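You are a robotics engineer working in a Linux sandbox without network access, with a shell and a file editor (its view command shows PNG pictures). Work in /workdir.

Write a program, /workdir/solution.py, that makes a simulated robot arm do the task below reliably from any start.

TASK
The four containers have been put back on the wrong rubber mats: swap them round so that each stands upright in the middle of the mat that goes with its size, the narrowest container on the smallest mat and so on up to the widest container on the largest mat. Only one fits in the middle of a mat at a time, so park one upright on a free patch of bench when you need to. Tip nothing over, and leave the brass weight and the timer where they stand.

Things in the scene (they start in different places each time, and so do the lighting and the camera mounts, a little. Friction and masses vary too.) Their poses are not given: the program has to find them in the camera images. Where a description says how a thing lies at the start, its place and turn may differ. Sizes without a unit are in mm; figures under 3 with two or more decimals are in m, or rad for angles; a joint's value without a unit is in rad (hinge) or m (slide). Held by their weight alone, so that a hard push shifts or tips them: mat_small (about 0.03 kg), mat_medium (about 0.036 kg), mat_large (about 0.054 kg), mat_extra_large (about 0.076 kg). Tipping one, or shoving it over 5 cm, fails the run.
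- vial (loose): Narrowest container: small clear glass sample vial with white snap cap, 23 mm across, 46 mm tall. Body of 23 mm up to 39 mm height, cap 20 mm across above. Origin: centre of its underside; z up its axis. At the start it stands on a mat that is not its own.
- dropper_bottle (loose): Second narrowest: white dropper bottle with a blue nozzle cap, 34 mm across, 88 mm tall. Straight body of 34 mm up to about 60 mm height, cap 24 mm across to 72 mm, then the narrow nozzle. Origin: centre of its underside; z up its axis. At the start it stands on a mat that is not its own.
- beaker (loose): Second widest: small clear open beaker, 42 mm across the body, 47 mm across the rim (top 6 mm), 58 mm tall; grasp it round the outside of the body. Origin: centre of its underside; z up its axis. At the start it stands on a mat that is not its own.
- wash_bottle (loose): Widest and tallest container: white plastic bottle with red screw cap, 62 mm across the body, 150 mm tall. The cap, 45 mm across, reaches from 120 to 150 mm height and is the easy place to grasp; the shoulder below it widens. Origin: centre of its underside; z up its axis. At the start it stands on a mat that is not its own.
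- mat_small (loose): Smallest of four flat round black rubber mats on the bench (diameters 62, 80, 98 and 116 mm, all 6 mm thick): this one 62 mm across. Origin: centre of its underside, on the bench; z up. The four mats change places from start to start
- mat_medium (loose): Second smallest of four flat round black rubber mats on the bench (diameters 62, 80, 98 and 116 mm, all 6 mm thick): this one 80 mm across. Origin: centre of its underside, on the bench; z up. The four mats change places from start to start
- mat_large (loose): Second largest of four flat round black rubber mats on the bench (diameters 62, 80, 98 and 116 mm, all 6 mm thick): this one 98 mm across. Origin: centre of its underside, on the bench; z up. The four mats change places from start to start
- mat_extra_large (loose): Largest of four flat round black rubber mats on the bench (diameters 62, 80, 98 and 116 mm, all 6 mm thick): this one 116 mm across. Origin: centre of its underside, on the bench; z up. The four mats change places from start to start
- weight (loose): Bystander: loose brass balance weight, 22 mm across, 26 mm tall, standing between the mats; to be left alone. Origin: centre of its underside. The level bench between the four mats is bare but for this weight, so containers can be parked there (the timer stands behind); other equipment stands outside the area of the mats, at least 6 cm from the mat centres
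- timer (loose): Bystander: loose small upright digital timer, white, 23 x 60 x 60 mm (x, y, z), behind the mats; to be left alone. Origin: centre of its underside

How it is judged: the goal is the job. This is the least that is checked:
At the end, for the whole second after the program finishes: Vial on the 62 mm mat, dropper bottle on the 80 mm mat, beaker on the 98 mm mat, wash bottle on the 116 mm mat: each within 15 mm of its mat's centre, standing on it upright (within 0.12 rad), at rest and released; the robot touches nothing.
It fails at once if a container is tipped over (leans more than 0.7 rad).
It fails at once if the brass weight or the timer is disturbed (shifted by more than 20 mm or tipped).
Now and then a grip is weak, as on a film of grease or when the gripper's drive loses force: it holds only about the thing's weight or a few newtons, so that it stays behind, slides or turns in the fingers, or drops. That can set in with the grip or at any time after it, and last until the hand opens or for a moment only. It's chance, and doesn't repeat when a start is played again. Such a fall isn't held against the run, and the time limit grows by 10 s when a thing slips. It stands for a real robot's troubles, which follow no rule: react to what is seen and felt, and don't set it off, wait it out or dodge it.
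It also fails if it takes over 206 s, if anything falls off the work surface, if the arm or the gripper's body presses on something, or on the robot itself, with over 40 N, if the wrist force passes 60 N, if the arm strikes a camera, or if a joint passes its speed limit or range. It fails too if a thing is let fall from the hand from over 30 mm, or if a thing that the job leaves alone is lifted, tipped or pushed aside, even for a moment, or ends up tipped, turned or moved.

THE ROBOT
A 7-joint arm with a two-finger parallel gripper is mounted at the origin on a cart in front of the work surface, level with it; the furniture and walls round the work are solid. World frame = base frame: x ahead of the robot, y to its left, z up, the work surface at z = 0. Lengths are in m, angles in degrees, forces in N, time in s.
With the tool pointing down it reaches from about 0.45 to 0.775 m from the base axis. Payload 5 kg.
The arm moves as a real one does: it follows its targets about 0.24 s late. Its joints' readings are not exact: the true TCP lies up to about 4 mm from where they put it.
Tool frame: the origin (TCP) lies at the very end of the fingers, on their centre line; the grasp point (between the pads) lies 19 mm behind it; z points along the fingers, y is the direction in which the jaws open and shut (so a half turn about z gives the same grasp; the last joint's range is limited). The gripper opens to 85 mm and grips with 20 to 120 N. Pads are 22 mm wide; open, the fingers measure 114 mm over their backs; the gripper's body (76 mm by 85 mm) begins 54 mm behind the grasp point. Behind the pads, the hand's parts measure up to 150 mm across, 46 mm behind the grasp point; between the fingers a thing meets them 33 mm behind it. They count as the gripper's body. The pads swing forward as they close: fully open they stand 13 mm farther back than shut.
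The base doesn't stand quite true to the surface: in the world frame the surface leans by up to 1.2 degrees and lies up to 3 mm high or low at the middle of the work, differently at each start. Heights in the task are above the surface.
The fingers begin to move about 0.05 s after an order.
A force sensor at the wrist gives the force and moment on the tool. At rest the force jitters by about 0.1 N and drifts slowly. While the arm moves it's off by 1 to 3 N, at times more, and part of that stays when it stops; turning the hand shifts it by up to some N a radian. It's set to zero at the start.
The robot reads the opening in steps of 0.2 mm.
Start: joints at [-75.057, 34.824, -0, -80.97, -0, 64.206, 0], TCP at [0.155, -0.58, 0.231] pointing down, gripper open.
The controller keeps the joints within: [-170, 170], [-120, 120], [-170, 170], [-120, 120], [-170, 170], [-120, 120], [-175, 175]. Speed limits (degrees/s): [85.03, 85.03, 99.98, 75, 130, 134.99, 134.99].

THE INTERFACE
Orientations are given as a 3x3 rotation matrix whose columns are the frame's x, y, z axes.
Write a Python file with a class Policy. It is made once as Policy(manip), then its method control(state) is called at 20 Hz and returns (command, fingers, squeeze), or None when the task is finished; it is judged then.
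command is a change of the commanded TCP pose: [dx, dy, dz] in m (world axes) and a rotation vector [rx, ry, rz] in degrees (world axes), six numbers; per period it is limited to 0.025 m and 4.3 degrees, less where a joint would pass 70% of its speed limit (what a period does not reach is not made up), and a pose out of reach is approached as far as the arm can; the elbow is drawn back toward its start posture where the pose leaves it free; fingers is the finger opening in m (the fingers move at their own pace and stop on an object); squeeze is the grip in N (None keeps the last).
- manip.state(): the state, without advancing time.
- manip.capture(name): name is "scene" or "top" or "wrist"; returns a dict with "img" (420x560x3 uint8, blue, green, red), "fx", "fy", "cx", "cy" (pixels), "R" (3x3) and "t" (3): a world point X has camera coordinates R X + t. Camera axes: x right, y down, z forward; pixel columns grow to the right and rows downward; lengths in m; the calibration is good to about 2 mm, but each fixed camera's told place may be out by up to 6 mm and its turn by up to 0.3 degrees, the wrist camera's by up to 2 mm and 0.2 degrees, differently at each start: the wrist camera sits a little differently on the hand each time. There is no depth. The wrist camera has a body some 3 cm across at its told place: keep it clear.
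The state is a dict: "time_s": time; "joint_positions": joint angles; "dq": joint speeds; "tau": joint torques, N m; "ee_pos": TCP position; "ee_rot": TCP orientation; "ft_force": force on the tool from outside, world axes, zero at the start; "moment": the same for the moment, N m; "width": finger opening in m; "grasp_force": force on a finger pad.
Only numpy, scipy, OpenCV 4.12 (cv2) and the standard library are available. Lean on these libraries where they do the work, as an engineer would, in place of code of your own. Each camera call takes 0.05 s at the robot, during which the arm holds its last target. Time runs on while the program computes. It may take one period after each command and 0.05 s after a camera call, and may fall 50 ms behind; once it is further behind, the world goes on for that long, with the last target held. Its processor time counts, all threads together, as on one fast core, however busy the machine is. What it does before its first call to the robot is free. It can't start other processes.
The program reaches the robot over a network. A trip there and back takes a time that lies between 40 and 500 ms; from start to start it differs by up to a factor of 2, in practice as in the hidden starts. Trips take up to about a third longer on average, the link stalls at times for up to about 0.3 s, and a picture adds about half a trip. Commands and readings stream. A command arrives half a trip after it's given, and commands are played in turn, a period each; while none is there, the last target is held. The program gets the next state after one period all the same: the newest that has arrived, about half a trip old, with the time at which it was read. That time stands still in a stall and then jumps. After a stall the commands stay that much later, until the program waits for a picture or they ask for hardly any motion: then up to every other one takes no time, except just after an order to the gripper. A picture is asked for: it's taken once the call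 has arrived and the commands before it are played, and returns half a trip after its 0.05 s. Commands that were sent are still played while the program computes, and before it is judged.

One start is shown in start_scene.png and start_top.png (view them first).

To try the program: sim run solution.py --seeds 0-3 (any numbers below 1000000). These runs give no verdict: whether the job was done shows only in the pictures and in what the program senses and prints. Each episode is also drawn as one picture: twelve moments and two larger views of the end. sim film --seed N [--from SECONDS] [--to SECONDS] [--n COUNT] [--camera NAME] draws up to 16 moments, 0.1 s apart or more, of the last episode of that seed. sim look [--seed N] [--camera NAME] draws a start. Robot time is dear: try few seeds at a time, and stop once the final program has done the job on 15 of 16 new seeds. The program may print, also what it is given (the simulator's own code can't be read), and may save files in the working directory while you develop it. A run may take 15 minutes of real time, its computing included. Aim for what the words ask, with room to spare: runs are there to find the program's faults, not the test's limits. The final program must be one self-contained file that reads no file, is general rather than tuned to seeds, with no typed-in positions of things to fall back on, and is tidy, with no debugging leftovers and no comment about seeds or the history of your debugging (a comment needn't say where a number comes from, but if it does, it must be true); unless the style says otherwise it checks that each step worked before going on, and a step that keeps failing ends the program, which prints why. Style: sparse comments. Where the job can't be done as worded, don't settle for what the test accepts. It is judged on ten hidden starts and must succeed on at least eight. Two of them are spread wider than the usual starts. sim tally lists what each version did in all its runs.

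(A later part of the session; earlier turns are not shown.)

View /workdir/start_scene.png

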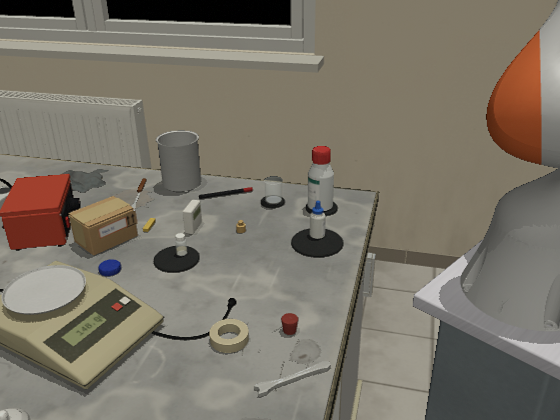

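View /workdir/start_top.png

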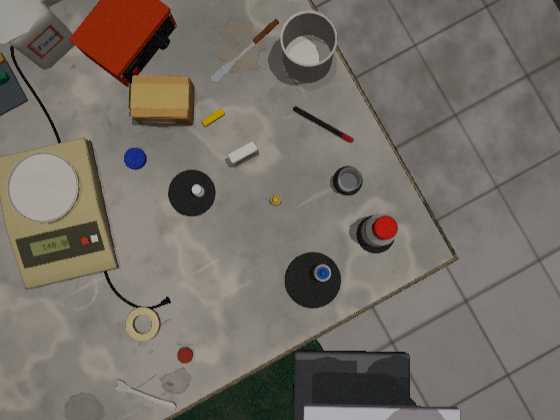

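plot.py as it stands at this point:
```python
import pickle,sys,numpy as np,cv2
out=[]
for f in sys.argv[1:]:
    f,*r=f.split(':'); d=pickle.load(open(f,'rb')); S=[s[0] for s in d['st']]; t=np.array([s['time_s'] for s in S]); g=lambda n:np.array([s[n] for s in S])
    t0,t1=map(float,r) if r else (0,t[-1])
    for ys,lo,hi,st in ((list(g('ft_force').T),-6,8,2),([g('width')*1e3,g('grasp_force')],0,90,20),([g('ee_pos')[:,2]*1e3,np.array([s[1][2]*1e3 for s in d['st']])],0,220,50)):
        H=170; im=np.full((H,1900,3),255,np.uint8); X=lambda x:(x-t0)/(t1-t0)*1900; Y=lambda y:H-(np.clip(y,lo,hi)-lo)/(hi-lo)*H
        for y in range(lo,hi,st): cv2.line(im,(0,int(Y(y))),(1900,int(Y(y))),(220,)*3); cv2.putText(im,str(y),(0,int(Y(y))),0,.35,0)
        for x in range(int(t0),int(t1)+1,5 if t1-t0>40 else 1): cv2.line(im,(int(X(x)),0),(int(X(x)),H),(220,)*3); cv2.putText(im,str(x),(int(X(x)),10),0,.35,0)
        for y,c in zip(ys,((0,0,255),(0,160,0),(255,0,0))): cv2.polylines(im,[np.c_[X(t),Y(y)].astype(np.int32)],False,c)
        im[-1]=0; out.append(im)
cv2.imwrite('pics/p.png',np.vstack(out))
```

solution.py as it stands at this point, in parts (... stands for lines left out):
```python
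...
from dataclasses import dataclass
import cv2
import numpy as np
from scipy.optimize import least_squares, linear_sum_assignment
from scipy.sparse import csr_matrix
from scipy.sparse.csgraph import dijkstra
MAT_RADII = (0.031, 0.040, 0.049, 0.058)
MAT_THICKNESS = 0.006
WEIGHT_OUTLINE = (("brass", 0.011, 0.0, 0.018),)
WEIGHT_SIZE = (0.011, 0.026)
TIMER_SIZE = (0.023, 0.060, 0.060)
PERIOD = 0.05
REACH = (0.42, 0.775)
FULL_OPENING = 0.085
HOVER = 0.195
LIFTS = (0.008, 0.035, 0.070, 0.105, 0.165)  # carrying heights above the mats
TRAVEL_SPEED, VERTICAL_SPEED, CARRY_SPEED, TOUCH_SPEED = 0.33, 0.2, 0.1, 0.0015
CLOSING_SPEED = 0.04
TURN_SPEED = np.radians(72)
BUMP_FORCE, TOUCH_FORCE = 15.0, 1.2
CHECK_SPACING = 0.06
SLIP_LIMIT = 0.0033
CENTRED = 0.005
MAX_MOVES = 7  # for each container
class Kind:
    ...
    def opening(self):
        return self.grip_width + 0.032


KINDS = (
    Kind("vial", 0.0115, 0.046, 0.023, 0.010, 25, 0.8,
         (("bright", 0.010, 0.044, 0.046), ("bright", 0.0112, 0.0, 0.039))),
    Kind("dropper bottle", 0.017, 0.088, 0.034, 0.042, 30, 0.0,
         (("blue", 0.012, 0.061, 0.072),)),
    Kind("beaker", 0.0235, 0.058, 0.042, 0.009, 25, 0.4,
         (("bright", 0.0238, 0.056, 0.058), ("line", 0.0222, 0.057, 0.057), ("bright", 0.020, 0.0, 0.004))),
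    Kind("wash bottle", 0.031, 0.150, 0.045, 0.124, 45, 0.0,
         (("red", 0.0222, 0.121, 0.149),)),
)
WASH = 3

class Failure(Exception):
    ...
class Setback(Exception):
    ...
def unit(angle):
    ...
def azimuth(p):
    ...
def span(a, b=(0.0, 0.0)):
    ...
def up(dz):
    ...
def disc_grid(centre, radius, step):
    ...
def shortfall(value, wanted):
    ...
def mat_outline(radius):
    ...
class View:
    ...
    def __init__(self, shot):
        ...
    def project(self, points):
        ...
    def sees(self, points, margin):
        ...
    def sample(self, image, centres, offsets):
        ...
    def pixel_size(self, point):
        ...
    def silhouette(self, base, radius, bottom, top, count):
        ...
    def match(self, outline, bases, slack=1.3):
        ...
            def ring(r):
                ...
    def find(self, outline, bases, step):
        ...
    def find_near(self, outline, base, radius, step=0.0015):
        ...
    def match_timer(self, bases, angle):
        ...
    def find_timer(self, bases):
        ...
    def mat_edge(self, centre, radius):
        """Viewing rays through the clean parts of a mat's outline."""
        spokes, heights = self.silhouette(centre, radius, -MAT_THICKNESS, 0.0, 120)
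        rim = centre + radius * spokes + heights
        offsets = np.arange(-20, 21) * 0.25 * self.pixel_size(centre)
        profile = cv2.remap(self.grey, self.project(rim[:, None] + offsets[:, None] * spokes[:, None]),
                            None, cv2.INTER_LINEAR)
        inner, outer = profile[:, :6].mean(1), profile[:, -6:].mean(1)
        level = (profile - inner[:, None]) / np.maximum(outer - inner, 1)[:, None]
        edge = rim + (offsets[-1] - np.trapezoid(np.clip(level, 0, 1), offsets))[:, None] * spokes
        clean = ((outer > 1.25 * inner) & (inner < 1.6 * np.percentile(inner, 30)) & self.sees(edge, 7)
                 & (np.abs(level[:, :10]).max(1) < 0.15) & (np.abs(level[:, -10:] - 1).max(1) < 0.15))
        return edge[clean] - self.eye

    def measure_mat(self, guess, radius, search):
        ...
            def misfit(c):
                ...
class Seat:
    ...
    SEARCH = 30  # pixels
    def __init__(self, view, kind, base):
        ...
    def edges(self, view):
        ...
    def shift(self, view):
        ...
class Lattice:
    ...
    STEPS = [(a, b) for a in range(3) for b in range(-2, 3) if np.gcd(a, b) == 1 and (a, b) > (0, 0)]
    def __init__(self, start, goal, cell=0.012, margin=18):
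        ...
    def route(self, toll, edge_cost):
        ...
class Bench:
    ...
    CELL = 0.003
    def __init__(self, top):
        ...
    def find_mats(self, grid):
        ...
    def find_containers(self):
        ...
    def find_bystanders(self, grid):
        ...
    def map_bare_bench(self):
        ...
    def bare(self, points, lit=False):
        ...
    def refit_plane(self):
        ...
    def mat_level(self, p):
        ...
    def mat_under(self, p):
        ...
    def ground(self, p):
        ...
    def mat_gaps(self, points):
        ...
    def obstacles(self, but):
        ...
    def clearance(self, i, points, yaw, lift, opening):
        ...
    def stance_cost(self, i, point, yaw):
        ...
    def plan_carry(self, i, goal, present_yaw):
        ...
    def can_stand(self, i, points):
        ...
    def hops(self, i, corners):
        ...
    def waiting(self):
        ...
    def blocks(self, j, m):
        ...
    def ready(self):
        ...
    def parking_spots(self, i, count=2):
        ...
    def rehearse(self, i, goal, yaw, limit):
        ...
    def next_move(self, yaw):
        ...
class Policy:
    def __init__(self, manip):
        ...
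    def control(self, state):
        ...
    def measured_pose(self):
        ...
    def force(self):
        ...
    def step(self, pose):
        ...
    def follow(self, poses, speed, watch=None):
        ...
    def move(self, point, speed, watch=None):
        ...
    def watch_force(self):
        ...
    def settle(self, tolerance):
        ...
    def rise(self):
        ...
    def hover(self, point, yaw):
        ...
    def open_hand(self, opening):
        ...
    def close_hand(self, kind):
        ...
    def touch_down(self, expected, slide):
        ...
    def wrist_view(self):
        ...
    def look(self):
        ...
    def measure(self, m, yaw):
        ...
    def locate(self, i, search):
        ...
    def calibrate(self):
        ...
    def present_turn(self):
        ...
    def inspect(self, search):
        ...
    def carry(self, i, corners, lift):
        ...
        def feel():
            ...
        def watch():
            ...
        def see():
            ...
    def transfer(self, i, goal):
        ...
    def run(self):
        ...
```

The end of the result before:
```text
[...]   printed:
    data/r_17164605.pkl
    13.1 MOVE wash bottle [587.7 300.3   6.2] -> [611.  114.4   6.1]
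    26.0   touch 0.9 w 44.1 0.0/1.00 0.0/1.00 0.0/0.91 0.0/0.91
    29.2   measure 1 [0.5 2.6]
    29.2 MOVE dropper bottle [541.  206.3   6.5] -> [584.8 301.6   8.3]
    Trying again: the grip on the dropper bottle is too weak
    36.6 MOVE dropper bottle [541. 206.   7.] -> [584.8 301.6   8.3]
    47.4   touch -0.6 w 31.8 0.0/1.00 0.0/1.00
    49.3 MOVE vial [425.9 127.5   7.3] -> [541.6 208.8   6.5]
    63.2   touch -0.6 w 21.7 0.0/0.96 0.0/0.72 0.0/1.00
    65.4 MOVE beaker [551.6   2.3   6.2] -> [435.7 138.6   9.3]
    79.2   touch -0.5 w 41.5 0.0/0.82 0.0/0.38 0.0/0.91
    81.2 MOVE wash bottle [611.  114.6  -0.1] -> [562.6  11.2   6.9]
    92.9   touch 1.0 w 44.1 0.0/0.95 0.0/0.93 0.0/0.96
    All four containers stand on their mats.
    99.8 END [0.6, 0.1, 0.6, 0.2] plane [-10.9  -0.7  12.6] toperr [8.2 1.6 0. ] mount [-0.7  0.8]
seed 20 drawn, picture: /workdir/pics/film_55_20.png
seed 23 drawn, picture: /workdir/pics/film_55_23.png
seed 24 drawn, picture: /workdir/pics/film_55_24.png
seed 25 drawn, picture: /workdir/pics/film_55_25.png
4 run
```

```bash
cd /workdir; cat > exp.py <<'E'

class Policy(Policy):
    def run(s):
        s.pose = s.measured_pose(); b = s.bench = Bench(View(s.manip.capture("top")))
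        yield from s.calibrate(); yield from s.inspect(0.012)
        k=KINDS[2]; s.i=2
        _,yaw,_,_=b.plan_carry(2,next(b.parking_spots(2)),s.pose[3])
        s.fingers=k.opening
        yield from s.hover(b.things[2],yaw); yield from s.locate(2,.006); p=b.things[2].copy()
        for h in (24,20,18,16.5,15,13.5,12,10.5,9):
            yield from s.move(p+up(h/1e3),.1); yield from s.settle(.0005)
            try: yield from s.close_hand(k)
            except Setback as e: print(e)
            print(h,'w %.1f pad %.1f'%(s.state['width']*1e3,s.state['grasp_force']),s.force())
            g=s.state['grasp_force']; w=s.state['width']
            yield from s.open_hand(k.opening)
            if g<16 and w<.043: break
        yield from s.rise(); spot=next(b.parking_spots(2)); s.fingers=0
        yield from s.hover(spot,azimuth(spot)); z=b.ground(spot)[2]
        yield from s.move(np.r_[spot[:2],z+.02],.15)
        yield from s.touch_down(z,.003); yield from s.rise()
E
sed 's/0.042, 0.009, 25, 0.4/0.042, 0.009, 20, 0.4/' solution.py | cat - hook.py exp.py > dev2.py; sim run dev2.py --seeds 24,25
```

```text
seed 24: stopped at 31.13 s: the force at the wrist passed 60 N (31.13 s, 0.23 s of it while the program computed)
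  peaks (forces smoothed over 0.04 s; joint_speed as a share of its limit): {'wrist_N': 60.01, 'joint_speed': 0.49}
  printed:
    data/r_17545269.pkl
    14.7   loc 3 [ 0.9 -0.9] score 0.49 1
    24 w 42.9 pad 16.0 [-0.9 -0.8  5.8]
    the grip on the beaker is too weak
    20 w 42.4 pad 1.5 [ 0.6  0.2 -0. ]
seed 25: ran (34.45 s, 0.24 s of it while the program computed)
  peaks (forces smoothed over 0.04 s; joint_speed as a share of its limit): {'wrist_N': 16.84, 'joint_speed': 0.49}
  printed:
    data/r_17545294.pkl
    24 w 44.3 pad 19.2 [-2.4  0.8  8.1]
    20 w 43.9 pad 17.1 [-2.5  0.9  8.2]
    the grip on the beaker is too weak
    18 w 42.7 pad 1.7 [ 0.1  0.1 -0.3]
    31.7   touch 3.2 w 0.0 
    33.0 END [141.3, 102.3, 179.3, 290.2] plane [-5.2 -0.1  9.3] toperr [8.2 0.2 0. ] mount [-0.7  0.8]
seed 24 drawn, picture: /workdir/pics/film_57_24.png
seed 25 drawn, picture: /workdir/pics/film_57_25.png
2 run
```

```bash
cd /workdir; sim film --seed 24 --from 28 --to 31.2 --n 8 --camera scene; cat > hz.py <<'E'
from solution import *
import pickle,glob
np.set_printoptions(precision=1,suppress=True,linewidth=200)
for f in sorted(glob.glob('data/[rt]_*.pkl')):
    try: d=pickle.load(open(f,'rb'))
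    except Exception: continue
    b=Bench(View(d['top'])); shots=d['w'] if 'w' in d else [c for t,n,c in d['shots'][1:] if t<16]
    obs=[]
    for k,c in enumerate(shots):
        v=View(c)
        if v.eye[2]<.3: continue
        for m,R in enumerate(MAT_RADII):
            if v.sees(b.mats[m],20):
                p,sh=v.measure_mat(b.mats[m],R,.02)
                if sh>.4: obs.append((k,m,v,v.mat_edge(p,R),p,sh))
    def res(x,mode):
        out=[]
        for k,m,v,rays,p,sh in obs:
            c=x[2*m:2*m+2]*1e-3; z=(x[8]+x[9]*(c[0]-.5)+x[10]*(c[1]-.2))*1e-3
            a=np.arctan2(*(v.P[2,:2][::-1]))+np.pi; eye=v.eye+(x[12]*unit(a)+x[13]*unit(a+np.pi/2))*1e-3
            out.append(1e3*(np.minimum(*[span(eye+rays*(zz-eye[2])/rays[:,2:],c) for zz in (z,z-.006)])-MAT_RADII[m])-x[11]*mode)
        return np.r_[np.concatenate(out),.1*x[12:14],.01*x[9:11]]
    print(f,len(obs))
    for mode in (0,1):
        r=least_squares(res,np.r_[b.mats[:,:2].ravel()*1e3,6,0,0,0,0,0],args=(mode,),loss='soft_l1',f_scale=.5); x=r.x
        print('   ',mode,'z %.1f slope %.1f %.1f bias %.2f'%tuple(x[8:12]),x[12:],np.array([x[8]+x[9]*(c[0]-.5)+x[10]*(c[1]-.2) for c in b.mats]), np.std(r.fun).round(2))
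    print('    ',[np.array([o[4][2]*1e3 for o in obs if o[1]==m]) for m in range(4)])
    if 'ev' in d: print('    ',[(a[1],(a[2]/1).round(), a[4].round(1)) if a[0]=='MOVE' else a[0] for t,a in d['ev'] if a[0]=='MOVE' or a[0].startswith('  touch')][:0])
E
python3 hz.py
```

```text
picture: /workdir/pics/part_0_24.png
data/r_15723281.pkl 9
    0 z 4.2 slope 0.2 18.9 bias 129.19 [3.3 3. ] [4.5 4.6 7.2 0.7] 0.49
    1 z 6.6 slope 6.6 15.4 bias -0.51 [-1.9  4.1] [7.8 6.7 9.8 3.5] 0.45
     [array([3.5, 1.1]), array([1.8, 0.1, 3.6]), array([7.5, 7. ]), array([ 0.3, -4.3])]
     []
data/r_15723291.pkl 11
    0 z 5.7 slope -15.8 -3.3 bias -180.96 [1.9 0.5] [6.2 6.  4.7 3.9] 0.56
    1 z 6.2 slope -12.7 -0.2 bias -0.24 [1.5 0.7] [6.  6.6 5.1 5. ] 0.54
     [array([5.7, 3.7]), array([1.7, 3.2, 5. , 2.8]), array([ 3.8,  4.8, -0.7]), array([4.1, 3.8])]
     []
data/r_15723321.pkl 8
    0 z 8.2 slope -0.0 14.6 bias -28.46 [3.4 4.2] [ 8.3  5.6 11.2  9.7] 0.56
    1 z 11.8 slope -0.5 10.3 bias -0.66 [-4.4  5.3] [11.8 10.  13.9 12.9] 0.45
     [array([6.5, 3.3]), array([ 4.4, -4.8]), array([ 9.7, 10.7]), array([8.6, 8.8])]
     []
data/r_16355585.pkl 11
    0 z 7.7 slope 19.1 -5.0 bias -17.69 [0.8 1.1] [10.4  9.5  5.4  8.5] 0.61
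    1 z 8.3 slope 11.9 -6.0 bias -0.20 [0.7 1.1] [9.8 9.6 6.8 9.5] 0.61
     [array([4.4, 5. ]), array([8.6, 4.6, 3.2, 7.3, 5. ]), array([4.9]), array([8.6, 8. , 7.8])]
     []
data/r_16355972.pkl 12
    0 z 3.7 slope -2.6 -9.8 bias -45.12 [0.8 1.1] [2.9 4.8 2.5 0.9] 0.58
    1 z 3.9 slope -3.2 -4.4 bias -0.36 [0.5 1.2] [3.4 4.4 3.5 2.6] 0.56
     [array([-0.8,  1.1]), array([1.6, 1.9]), array([ 0.9, -0.1,  0. ,  1.9,  0.1]), array([0.9, 1.1, 1.1])]
     []
data/r_16356135.pkl 19
    0 z 10.0 slope 4.4 -11.2 bias -79.47 [0.9 1.6] [10.   8.6 11.3 10.3] 0.55
    1 z 10.5 slope 7.8 -11.8 bias -0.31 [0.7 1.5] [10.4  9.  11.7 11.3] 0.53
     [array([3.7, 2.8, 3.4, 8.8, 7.7, 5.2, 5.5]), array([2.8, 4.4, 4.1, 7.5, 6.5]), array([ 9.2,  9.3, 10.6]), array([ 9.6, 10. ,  9.9, 10. ])]
     []
data/r_16356159.pkl 9
    0 z 7.3 slope -27.9 -7.4 bias -45.82 [-0.5  1.4] [8.5 4.8 4.4 8.8] 0.44
    1 z 8.2 slope -23.9 -10.0 bias -0.24 [-0.8  1.4] [ 9.   5.1  5.4 10.1] 0.42
     [array([6.6, 6.2]), array([1.9, 4.9]), array([5.9, 5.7]), array([7.9, 8.9, 9. ])]
     []
data/r_17164275.pkl 17
    0 z 9.6 slope 8.6 -12.6 bias -116.01 [1.  1.6] [ 9.5  8.  10.9 10.5] 0.49
    1 z 10.1 slope 10.5 -12.3 bias -0.25 [0.8 1.6] [ 9.9  8.6 11.3 11.3] 0.47
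     [array([3.4, 7.7, 9.7, 6.3, 7.8]), array([4.3, 4.8, 4.6, 7.3]), array([ 9.2, 10.4,  9.1]), array([ 9.6, 10.3,  9.9, 13. , 10.9])]
     []
data/r_17164605.pkl 17
    0 z 6.4 slope -5.9 -0.0 bias 30.19 [ 0.5 -0.6] [6.2 6.  6.9 6.1] 0.64
    1 z 6.4 slope -6.1 -0.5 bias -0.02 [ 0.5 -0.6] [6.2 5.9 6.9 6.2] 0.64
     [array([2.5, 2.2, 1.7, 3.8, 3.5, 4.4]), array([10.6,  2.7]), array([3. , 7.4, 7.3, 8.3, 6.9]), array([6. , 6.4, 6.5, 4.7])]
     []
data/r_17545294.pkl 17
    0 z 6.3 slope -5.4 -0.7 bias -8.36 [ 0.6 -0.7] [6.2 5.9 6.8 6.2] 0.64
    1 z 6.3 slope -5.3 -0.4 bias 0.02 [ 0.6 -0.7] [6.1 5.9 6.7 6.1] 0.64
     [array([2.4, 2.2, 2.1, 3.3, 3.5]), array([10.2]), array([3.1, 7.4, 7.3, 8.2, 6.7, 8. ]), array([6. , 6.4, 6.5, 4.7, 6.2])]
     []
data/t_1799215245960.pkl 12
    0 z 6.0 slope -9.5 13.4 bias -17.90 [1.3 3.7] [3.3 8.8 4.6 8.6] 0.49
    1 z 7.9 slope -11.3 13.4 bias -0.47 [-2.6  3.7] [ 5.  11.   6.6 10.4] 0.42
     [array([2.1, 1.4, 2. , 1.2]), array([8.4, 7.8, 7.1]), array([ 3.6,  3.5, -3.9,  3.7]), array([7.1])]
data/t_1799215246252.pkl 13
    0 z 1.7 slope 13.9 -3.2 bias 360.27 [2.8 5. ] [-1.2  1.5  2.7  0.2] 0.54
    1 z 3.9 slope 12.8 -3.8 bias -0.58 [-1.8  5.3] [1.2 3.9 4.9 2.4] 0.47
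     [array([-5.1, -2.1, -3.9]), array([-1.6, -1. ,  7. , -4.2]), array([ 1.1,  1.5,  3.3,  1.8, -0.1]), array([-2.4])]
data/t_1799215253684.pkl 13
    0 z 7.3 slope 7.9 -9.6 bias 95.63 [-0.1  4.4] [4.8 9.  6.3 7.5] 0.46
    1 z 9.4 slope 10.9 -6.4 bias -0.55 [-4.9  3.9] [ 6.8 10.6  9.2  9.9] 0.37
     [array([-1.9,  0.4, -2.3]), array([7. , 7.2, 7.5]), array([6.4, 4.3]), array([7.5, 7.5, 7.1, 6.2, 5.5])]
data/t_1799215256605.pkl 14
    0 z 6.6 slope -12.2 5.5 bias -18.53 [-1.1  6.1] [5.  5.8 8.1 6.3] 0.41
    1 z 7.7 slope -8.2 6.3 bias -0.33 [-3.7  6. ] [6.  7.1 9.1 7.9] 0.37
     [array([1.8, 2.2]), array([3.7, 5.2, 3.1, 2.2, 4.2, 4.1]), array([6.7, 7.9, 6.9, 4.7]), array([6.6, 6.3])]
```

View /workdir/pics/part_0_24.png

```bash
cd /workdir; python3 - <<'E'
import pickle,numpy as np
d=pickle.load(open('data/r_17545294.pkl','rb'))
for st,p,f in d['st']:
    if 30.6<st['time_s']<32.1: print(round(st['time_s'],2),round(p[2]*1e3,2),round(st['ee_pos'][2]*1e3,2),st['ft_force'].round(1))
import cv2
from solution import *
v=d['shots'][-1][2]['img']; cv2.imwrite('pics/w.png',cv2.resize(d['shots'][2][2]['img'][100:280,190:370],None,fx=6,fy=6,interpolation=cv2.INTER_NEAREST))
E
```

View /workdir/pics/w.png

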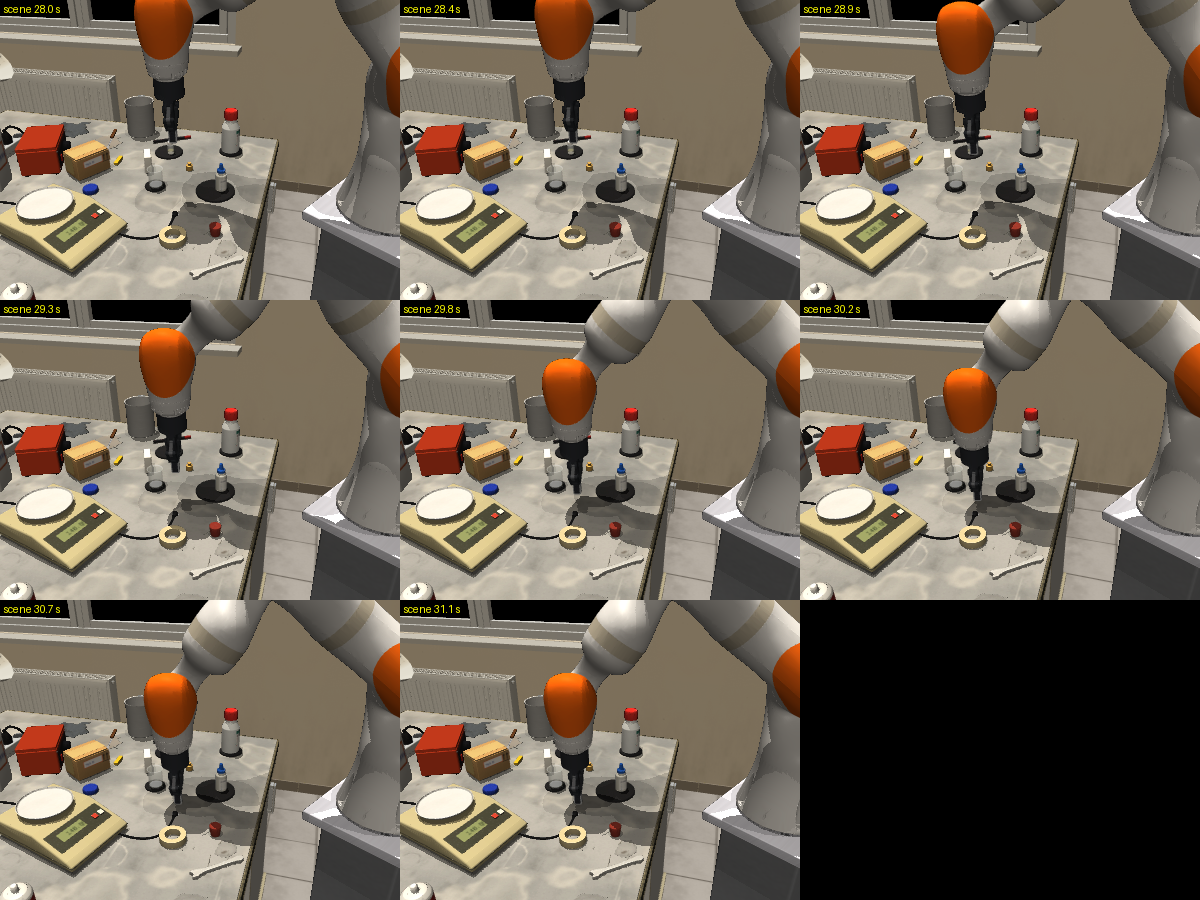

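```text
30.62 5.06 5.67 [-0.   0.   0.4]
30.68 4.98 5.59 [ 0.1 -0.   0.2]
30.71 4.91 5.54 [ 0.  -0.   0.2]
30.77 4.83 5.44 [ 0.1 -0.   0.2]
30.82 4.76 5.36 [-0.  -0.1  0.3]
30.87 4.68 5.3 [-0.  -0.1  0.2]
30.92 4.61 5.23 [-0.1 -0.1  0.2]
30.98 4.53 5.14 [ 0.  -0.1  0.3]
31.02 4.46 5.08 [-0.1 -0.1  0.3]
31.07 4.38 4.99 [0.  0.1 0.1]
31.12 4.31 4.91 [-0.1  0.1  0.2]
31.18 4.23 4.84 [-0.1  0.   0.2]
31.19 4.16 4.81 [-0.1  0.   0.2]
31.19 4.08 4.81 [-0.1  0.   0.2]
31.32 4.01 4.62 [-0.1  0.   0.4]
31.38 3.93 4.54 [-0.1  0.1  0.3]
31.42 3.86 4.49 [-0.  -0.   0.2]
31.47 3.78 4.43 [-0.1  0.   0.3]
31.52 3.71 4.35 [-0.   0.1  0.2]
31.57 3.63 4.27 [0.  0.  0.2]
31.62 3.56 4.2 [-0.1  0.2  0.2]
31.67 4.13 4.13 [-0.3 -0.   2.3]
31.68 5.54 4.12 [-0.4 -0.1  3. ]
31.76 8.37 4.06 [-1.7 -0.1  9.7]
31.82 12.6 4.02 [-2.7 -0.2 14.7]
31.85 18.25 4.01 [-3.1 -0.2 16.8]
31.9 25.32 4.01 [-3.3 -0.3 17.1]
31.98 33.79 4.19 [-0.5 -0.  -0.1]
32.02 43.68 4.79 [ 0.   0.  -0.6]
32.07 53.57 5.86 [-0.   0.2 -0.7]
```

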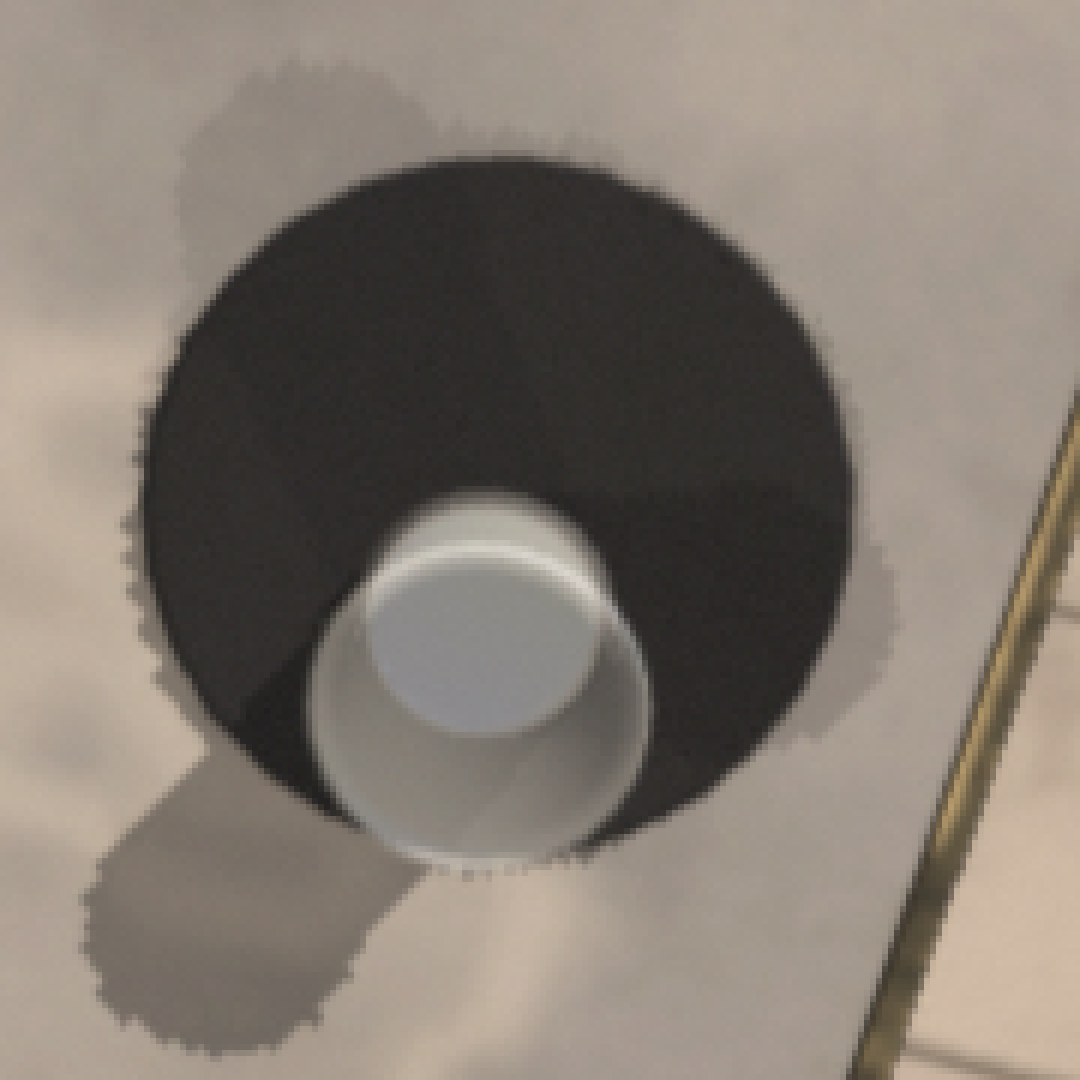

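```bash
cd /workdir; python3 - <<'E'
s=open('exp.py').read()
s=s.replace("(24,20,18,16.5,15,13.5,12,10.5,9)","(36,32,28,25,22,20,18,18,16,14,12)").replace("            if g<16 and w<.043: break\n","")
s=s[:s.index("        yield from s.rise(); spot")]+"        yield from s.rise()\n"
s=s.replace("            try: yield","            s.wrist_view()\n            try: yield").replace("            g=s.state","            s.log['ev'].append((h,('held',2,None,len(s.log['shots'])))); s.wrist_view()\n            g=s.state")
open('exp.py','w').write(s)
E
sed 's/0.042, 0.009, 25, 0.4/0.042, 0.009, 20, 0.4/' solution.py | cat - hook.py exp.py > dev2.py; sim run dev2.py --seeds 25; python3 plot.py data/r_17164605.pkl:29:50
sed 's/profile = cv2.remap(self.grey,/profile = cv2.remap((self.grey\/128)**2.2*128,/' solution.py > sol_g.py; sed 's/from solution/from sol_g/' hz.py > hz2.py; python3 hz2.py | grep -v '\[\]$'
```

View /workdir/pics/p.png

```text
seed 25: ran (49.29 s, 0.26 s of it while the program computed)
  peaks (forces smoothed over 0.04 s; joint_speed as a share of its limit): {'wrist_N': 8.81, 'joint_speed': 0.49}
  printed:
    data/r_17802345.pkl
    36 w 44.1 pad 19.2 [-2.5  0.7  8.6]
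    the grip on the beaker is too weak
    32 w 46.0 pad 1.2 [ 0.   0.1 -0.1]
    28 w 44.3 pad 19.2 [-2.3  0.7  8. ]
    25 w 44.3 pad 19.2 [-2.4  0.7  7.9]
    22 w 44.3 pad 19.2 [-2.5  0.7  7.9]
    20 w 43.9 pad 17.1 [-2.7  0.8  8.1]
    18 w 42.2 pad 17.8 [-0.9  0.2  2. ]
    18 w 42.2 pad 17.0 [-2.5  0.8  4.8]
    16 w 41.7 pad 19.7 [-2.   0.4  3.8]
    14 w 41.7 pad 19.4 [-3.7  0.7  7. ]
    12 w 41.7 pad 19.2 [-3.8  0.8  7.9]
    47.8 END [141.3, 102.3, 179.3, 290.1] plane [-5.3 -0.   9.3] toperr [8.2 0.2 0. ] mount [-0.7  0.8]
seed 25 drawn, picture: /workdir/pics/film_58_25.png
1 run
data/r_15723281.pkl 6
    0 z 5.5 slope 16.7 12.9 bias 21.03 [-2.3  4.7] [8.2 5.1 9.4 2.6] 0.35
    1 z 10.7 slope 26.7 12.1 bias -0.79 [-16.2   6.4] [14.9 10.  15.6  7.7] 0.33
     [array([6.4, 4.2]), array([5.6]), array([10.1,  9.5]), array([2.3])]
data/r_15723291.pkl 9
    0 z 6.5 slope -11.5 -1.2 bias 25.85 [1.4 0.2] [6.6 6.8 5.7 5.4] 0.52
    1 z 6.5 slope -12.1 -1.3 bias 0.02 [1.5 0.2] [6.6 6.8 5.6 5.2] 0.52
     [array([8.9, 5.7]), array([4.5, 6.8, 5.4]), array([5.6, 6.1]), array([5.5, 5.3])]
data/r_15723321.pkl 7
    0 z 9.5 slope 1.1 13.0 bias -57.00 [-0.3  6.4] [ 9.8  7.2 12.3 10.8] 0.46
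    1 z 11.4 slope 3.8 12.2 bias -0.31 [-5.3  5.9] [12.3  9.1 14.2 12.5] 0.43
     [array([9.9, 6. ]), array([7.]), array([11.9, 12.5]), array([10.1, 10.5])]
data/r_16355585.pkl 7
    0 z 7.5 slope 0.8 -10.3 bias 0.47 [0.5 1. ] [ 6.9  8.2  7.1 10. ] 0.48
    1 z 7.1 slope 6.4 -9.2 bias 0.14 [0.7 1. ] [7.4 8.1 6.  9.2] 0.48
     [array([], dtype=float64), array([11.1,  5.9,  7.2]), array([6.5]), array([10. ,  9.4,  9.3])]
data/r_16355972.pkl 11
    0 z 3.9 slope -4.5 -4.4 bias -6.12 [0.5 1.4] [3.2 4.3 3.5 2.5] 0.56
    1 z 3.9 slope -4.2 -4.0 bias -0.03 [0.5 1.4] [3.2 4.3 3.6 2.7] 0.56
     [array([2.7, 4.6]), array([5.1, 4.3]), array([2.4, 2.5, 3.9, 2.9]), array([2.8, 3. , 2.9])]
data/r_16356135.pkl 17
    0 z 10.5 slope 5.8 -10.6 bias 13.34 [0.7 1.5] [10.5  9.2 11.7 11. ] 0.55
    1 z 10.5 slope 5.8 -10.6 bias -0.00 [0.7 1.5] [10.5  9.2 11.7 11. ] 0.55
     [array([ 6.7,  6.2,  5.7, 12.7,  9.4,  7.6,  8.4]), array([ 7.2,  7.1, 10.2,  8.8]), array([11.5, 11.1, 12.5]), array([11.2, 11.5, 11.6])]
data/r_16356159.pkl 9
    0 z 8.4 slope -21.4 -10.7 bias 74.15 [-0.8  1.4] [ 9.1  5.3  5.8 10.4] 0.42
    1 z 8.1 slope -22.9 -9.8 bias 0.08 [-0.7  1.4] [ 8.9  5.1  5.5 10. ] 0.42
     [array([8.6, 9.6]), array([4.3, 7.6]), array([7.6, 7.7]), array([ 9.7, 10.7, 10.8])]
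data/r_17164275.pkl 15
    0 z 10.2 slope 10.9 -12.1 bias 87.33 [0.8 1.6] [ 9.9  8.6 11.2 11.3] 0.47
    1 z 10.1 slope 10.6 -12.3 bias 0.04 [0.8 1.7] [ 9.8  8.5 11.2 11.2] 0.47
     [array([ 6.5, 11.4, 11.4,  8.4,  9.3]), array([ 7.3,  7.2,  7.3, 10. ]), array([11.5, 12.2, 11.5]), array([11.1, 11.3, 14.5])]
data/r_17164605.pkl 13
    0 z 5.6 slope -17.6 -16.3 bias 51.32 [ 0.2 -0.7] [4.9 2.6 7.9 7.7] 0.68
    1 z 5.2 slope -14.4 -8.6 bias 0.45 [ 0.5 -0.6] [4.7 3.3 6.8 6.1] 0.65
     [array([6. , 7.2, 7.1]), array([4.2]), array([ 6.6, 10.1,  9.9, 11. , 10.2]), array([8.2, 8.5, 8.7, 6.7])]
data/r_17545294.pkl 14
    0 z 6.4 slope -11.0 -10.9 bias -0.00 [ 0.3 -0.7] [5.9 4.5 7.9 7.8] 0.69
    1 z 6.2 slope -5.3 0.4 bias 0.48 [ 0.7 -0.7] [6.  5.8 6.5 5.8] 0.65
     [array([6. , 0.9, 7.2]), array([], dtype=float64), array([ 6.6, 10. ,  9.9, 10.9, 10. , 10.4]), array([8.2, 8.6, 8.7, 6.8, 8.2])]
data/r_17802345.pkl 15
    0 z 6.6 slope -9.0 -9.0 bias -25.58 [ 0.3 -0.7] [6.3 5.  7.8 7.8] 0.67
    1 z 6.3 slope -4.5 1.2 bias 0.49 [ 0.7 -0.7] [6.1 6.1 6.5 5.8] 0.64
     [array([5.4, 1.6, 7.2]), array([16.]), array([ 6.6, 10.1, 10. , 10.9, 10. , 10.2]), array([8.3, 8.5, 8.7, 6.7, 8.3])]
data/t_1799215245960.pkl 9
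    0 z 7.4 slope -9.9 8.9 bias -123.43 [-3.1  4.5] [5.2 9.8 6.7 8.9] 0.32
    1 z 7.8 slope -10.4 9.0 bias -0.10 [-3.8  4.4] [ 5.5 10.3  7.1  9.3] 0.31
     [array([5.6, 4.6, 5.3, 4.3]), array([ 9.6, 10.2]), array([5.7, 5.7]), array([8.6])]
data/t_1799215246252.pkl 11
    0 z 3.2 slope 10.3 -6.9 bias -16.58 [-0.5  5.8] [0.6 3.8 4.4 1.1] 0.5
    1 z 4.2 slope 12.5 -4.3 bias -0.30 [-2.4  6. ] [1.4 4.2 5.2 2.5] 0.48
     [array([-2.4,  1.1,  0.5]), array([-0.7,  8.5]), array([2.9, 3.3, 4.4, 3.8, 1.9]), array([-0.7])]
data/t_1799215253684.pkl 10
    0 z 8.1 slope 9.5 -6.6 bias 61.62 [-2.3  4.3] [5.7 9.3 7.7 8.5] 0.38
    1 z 9.3 slope 10.7 -6.4 bias -0.29 [-4.9  3.9] [ 6.8 10.5  9.1  9.8] 0.36
     [array([2.2, 3.4, 2.1]), array([8.9]), array([8.2, 6.4]), array([9.1, 8.9, 8.1, 7.4])]
data/t_1799215256605.pkl 13
    0 z 7.1 slope -3.8 5.4 bias 123.09 [-3.  6.] [5.8 6.7 8.1 7.5] 0.37
    1 z 7.4 slope -3.1 5.6 bias -0.08 [-3.6  6. ] [6.1 7.1 8.4 7.9] 0.37
     [array([4.9, 4.3]), array([5.7, 7.3, 5.3, 4.6, 5.7, 6.1]), array([8.5, 9.1, 6.4]), array([7.8, 7.8])]
```

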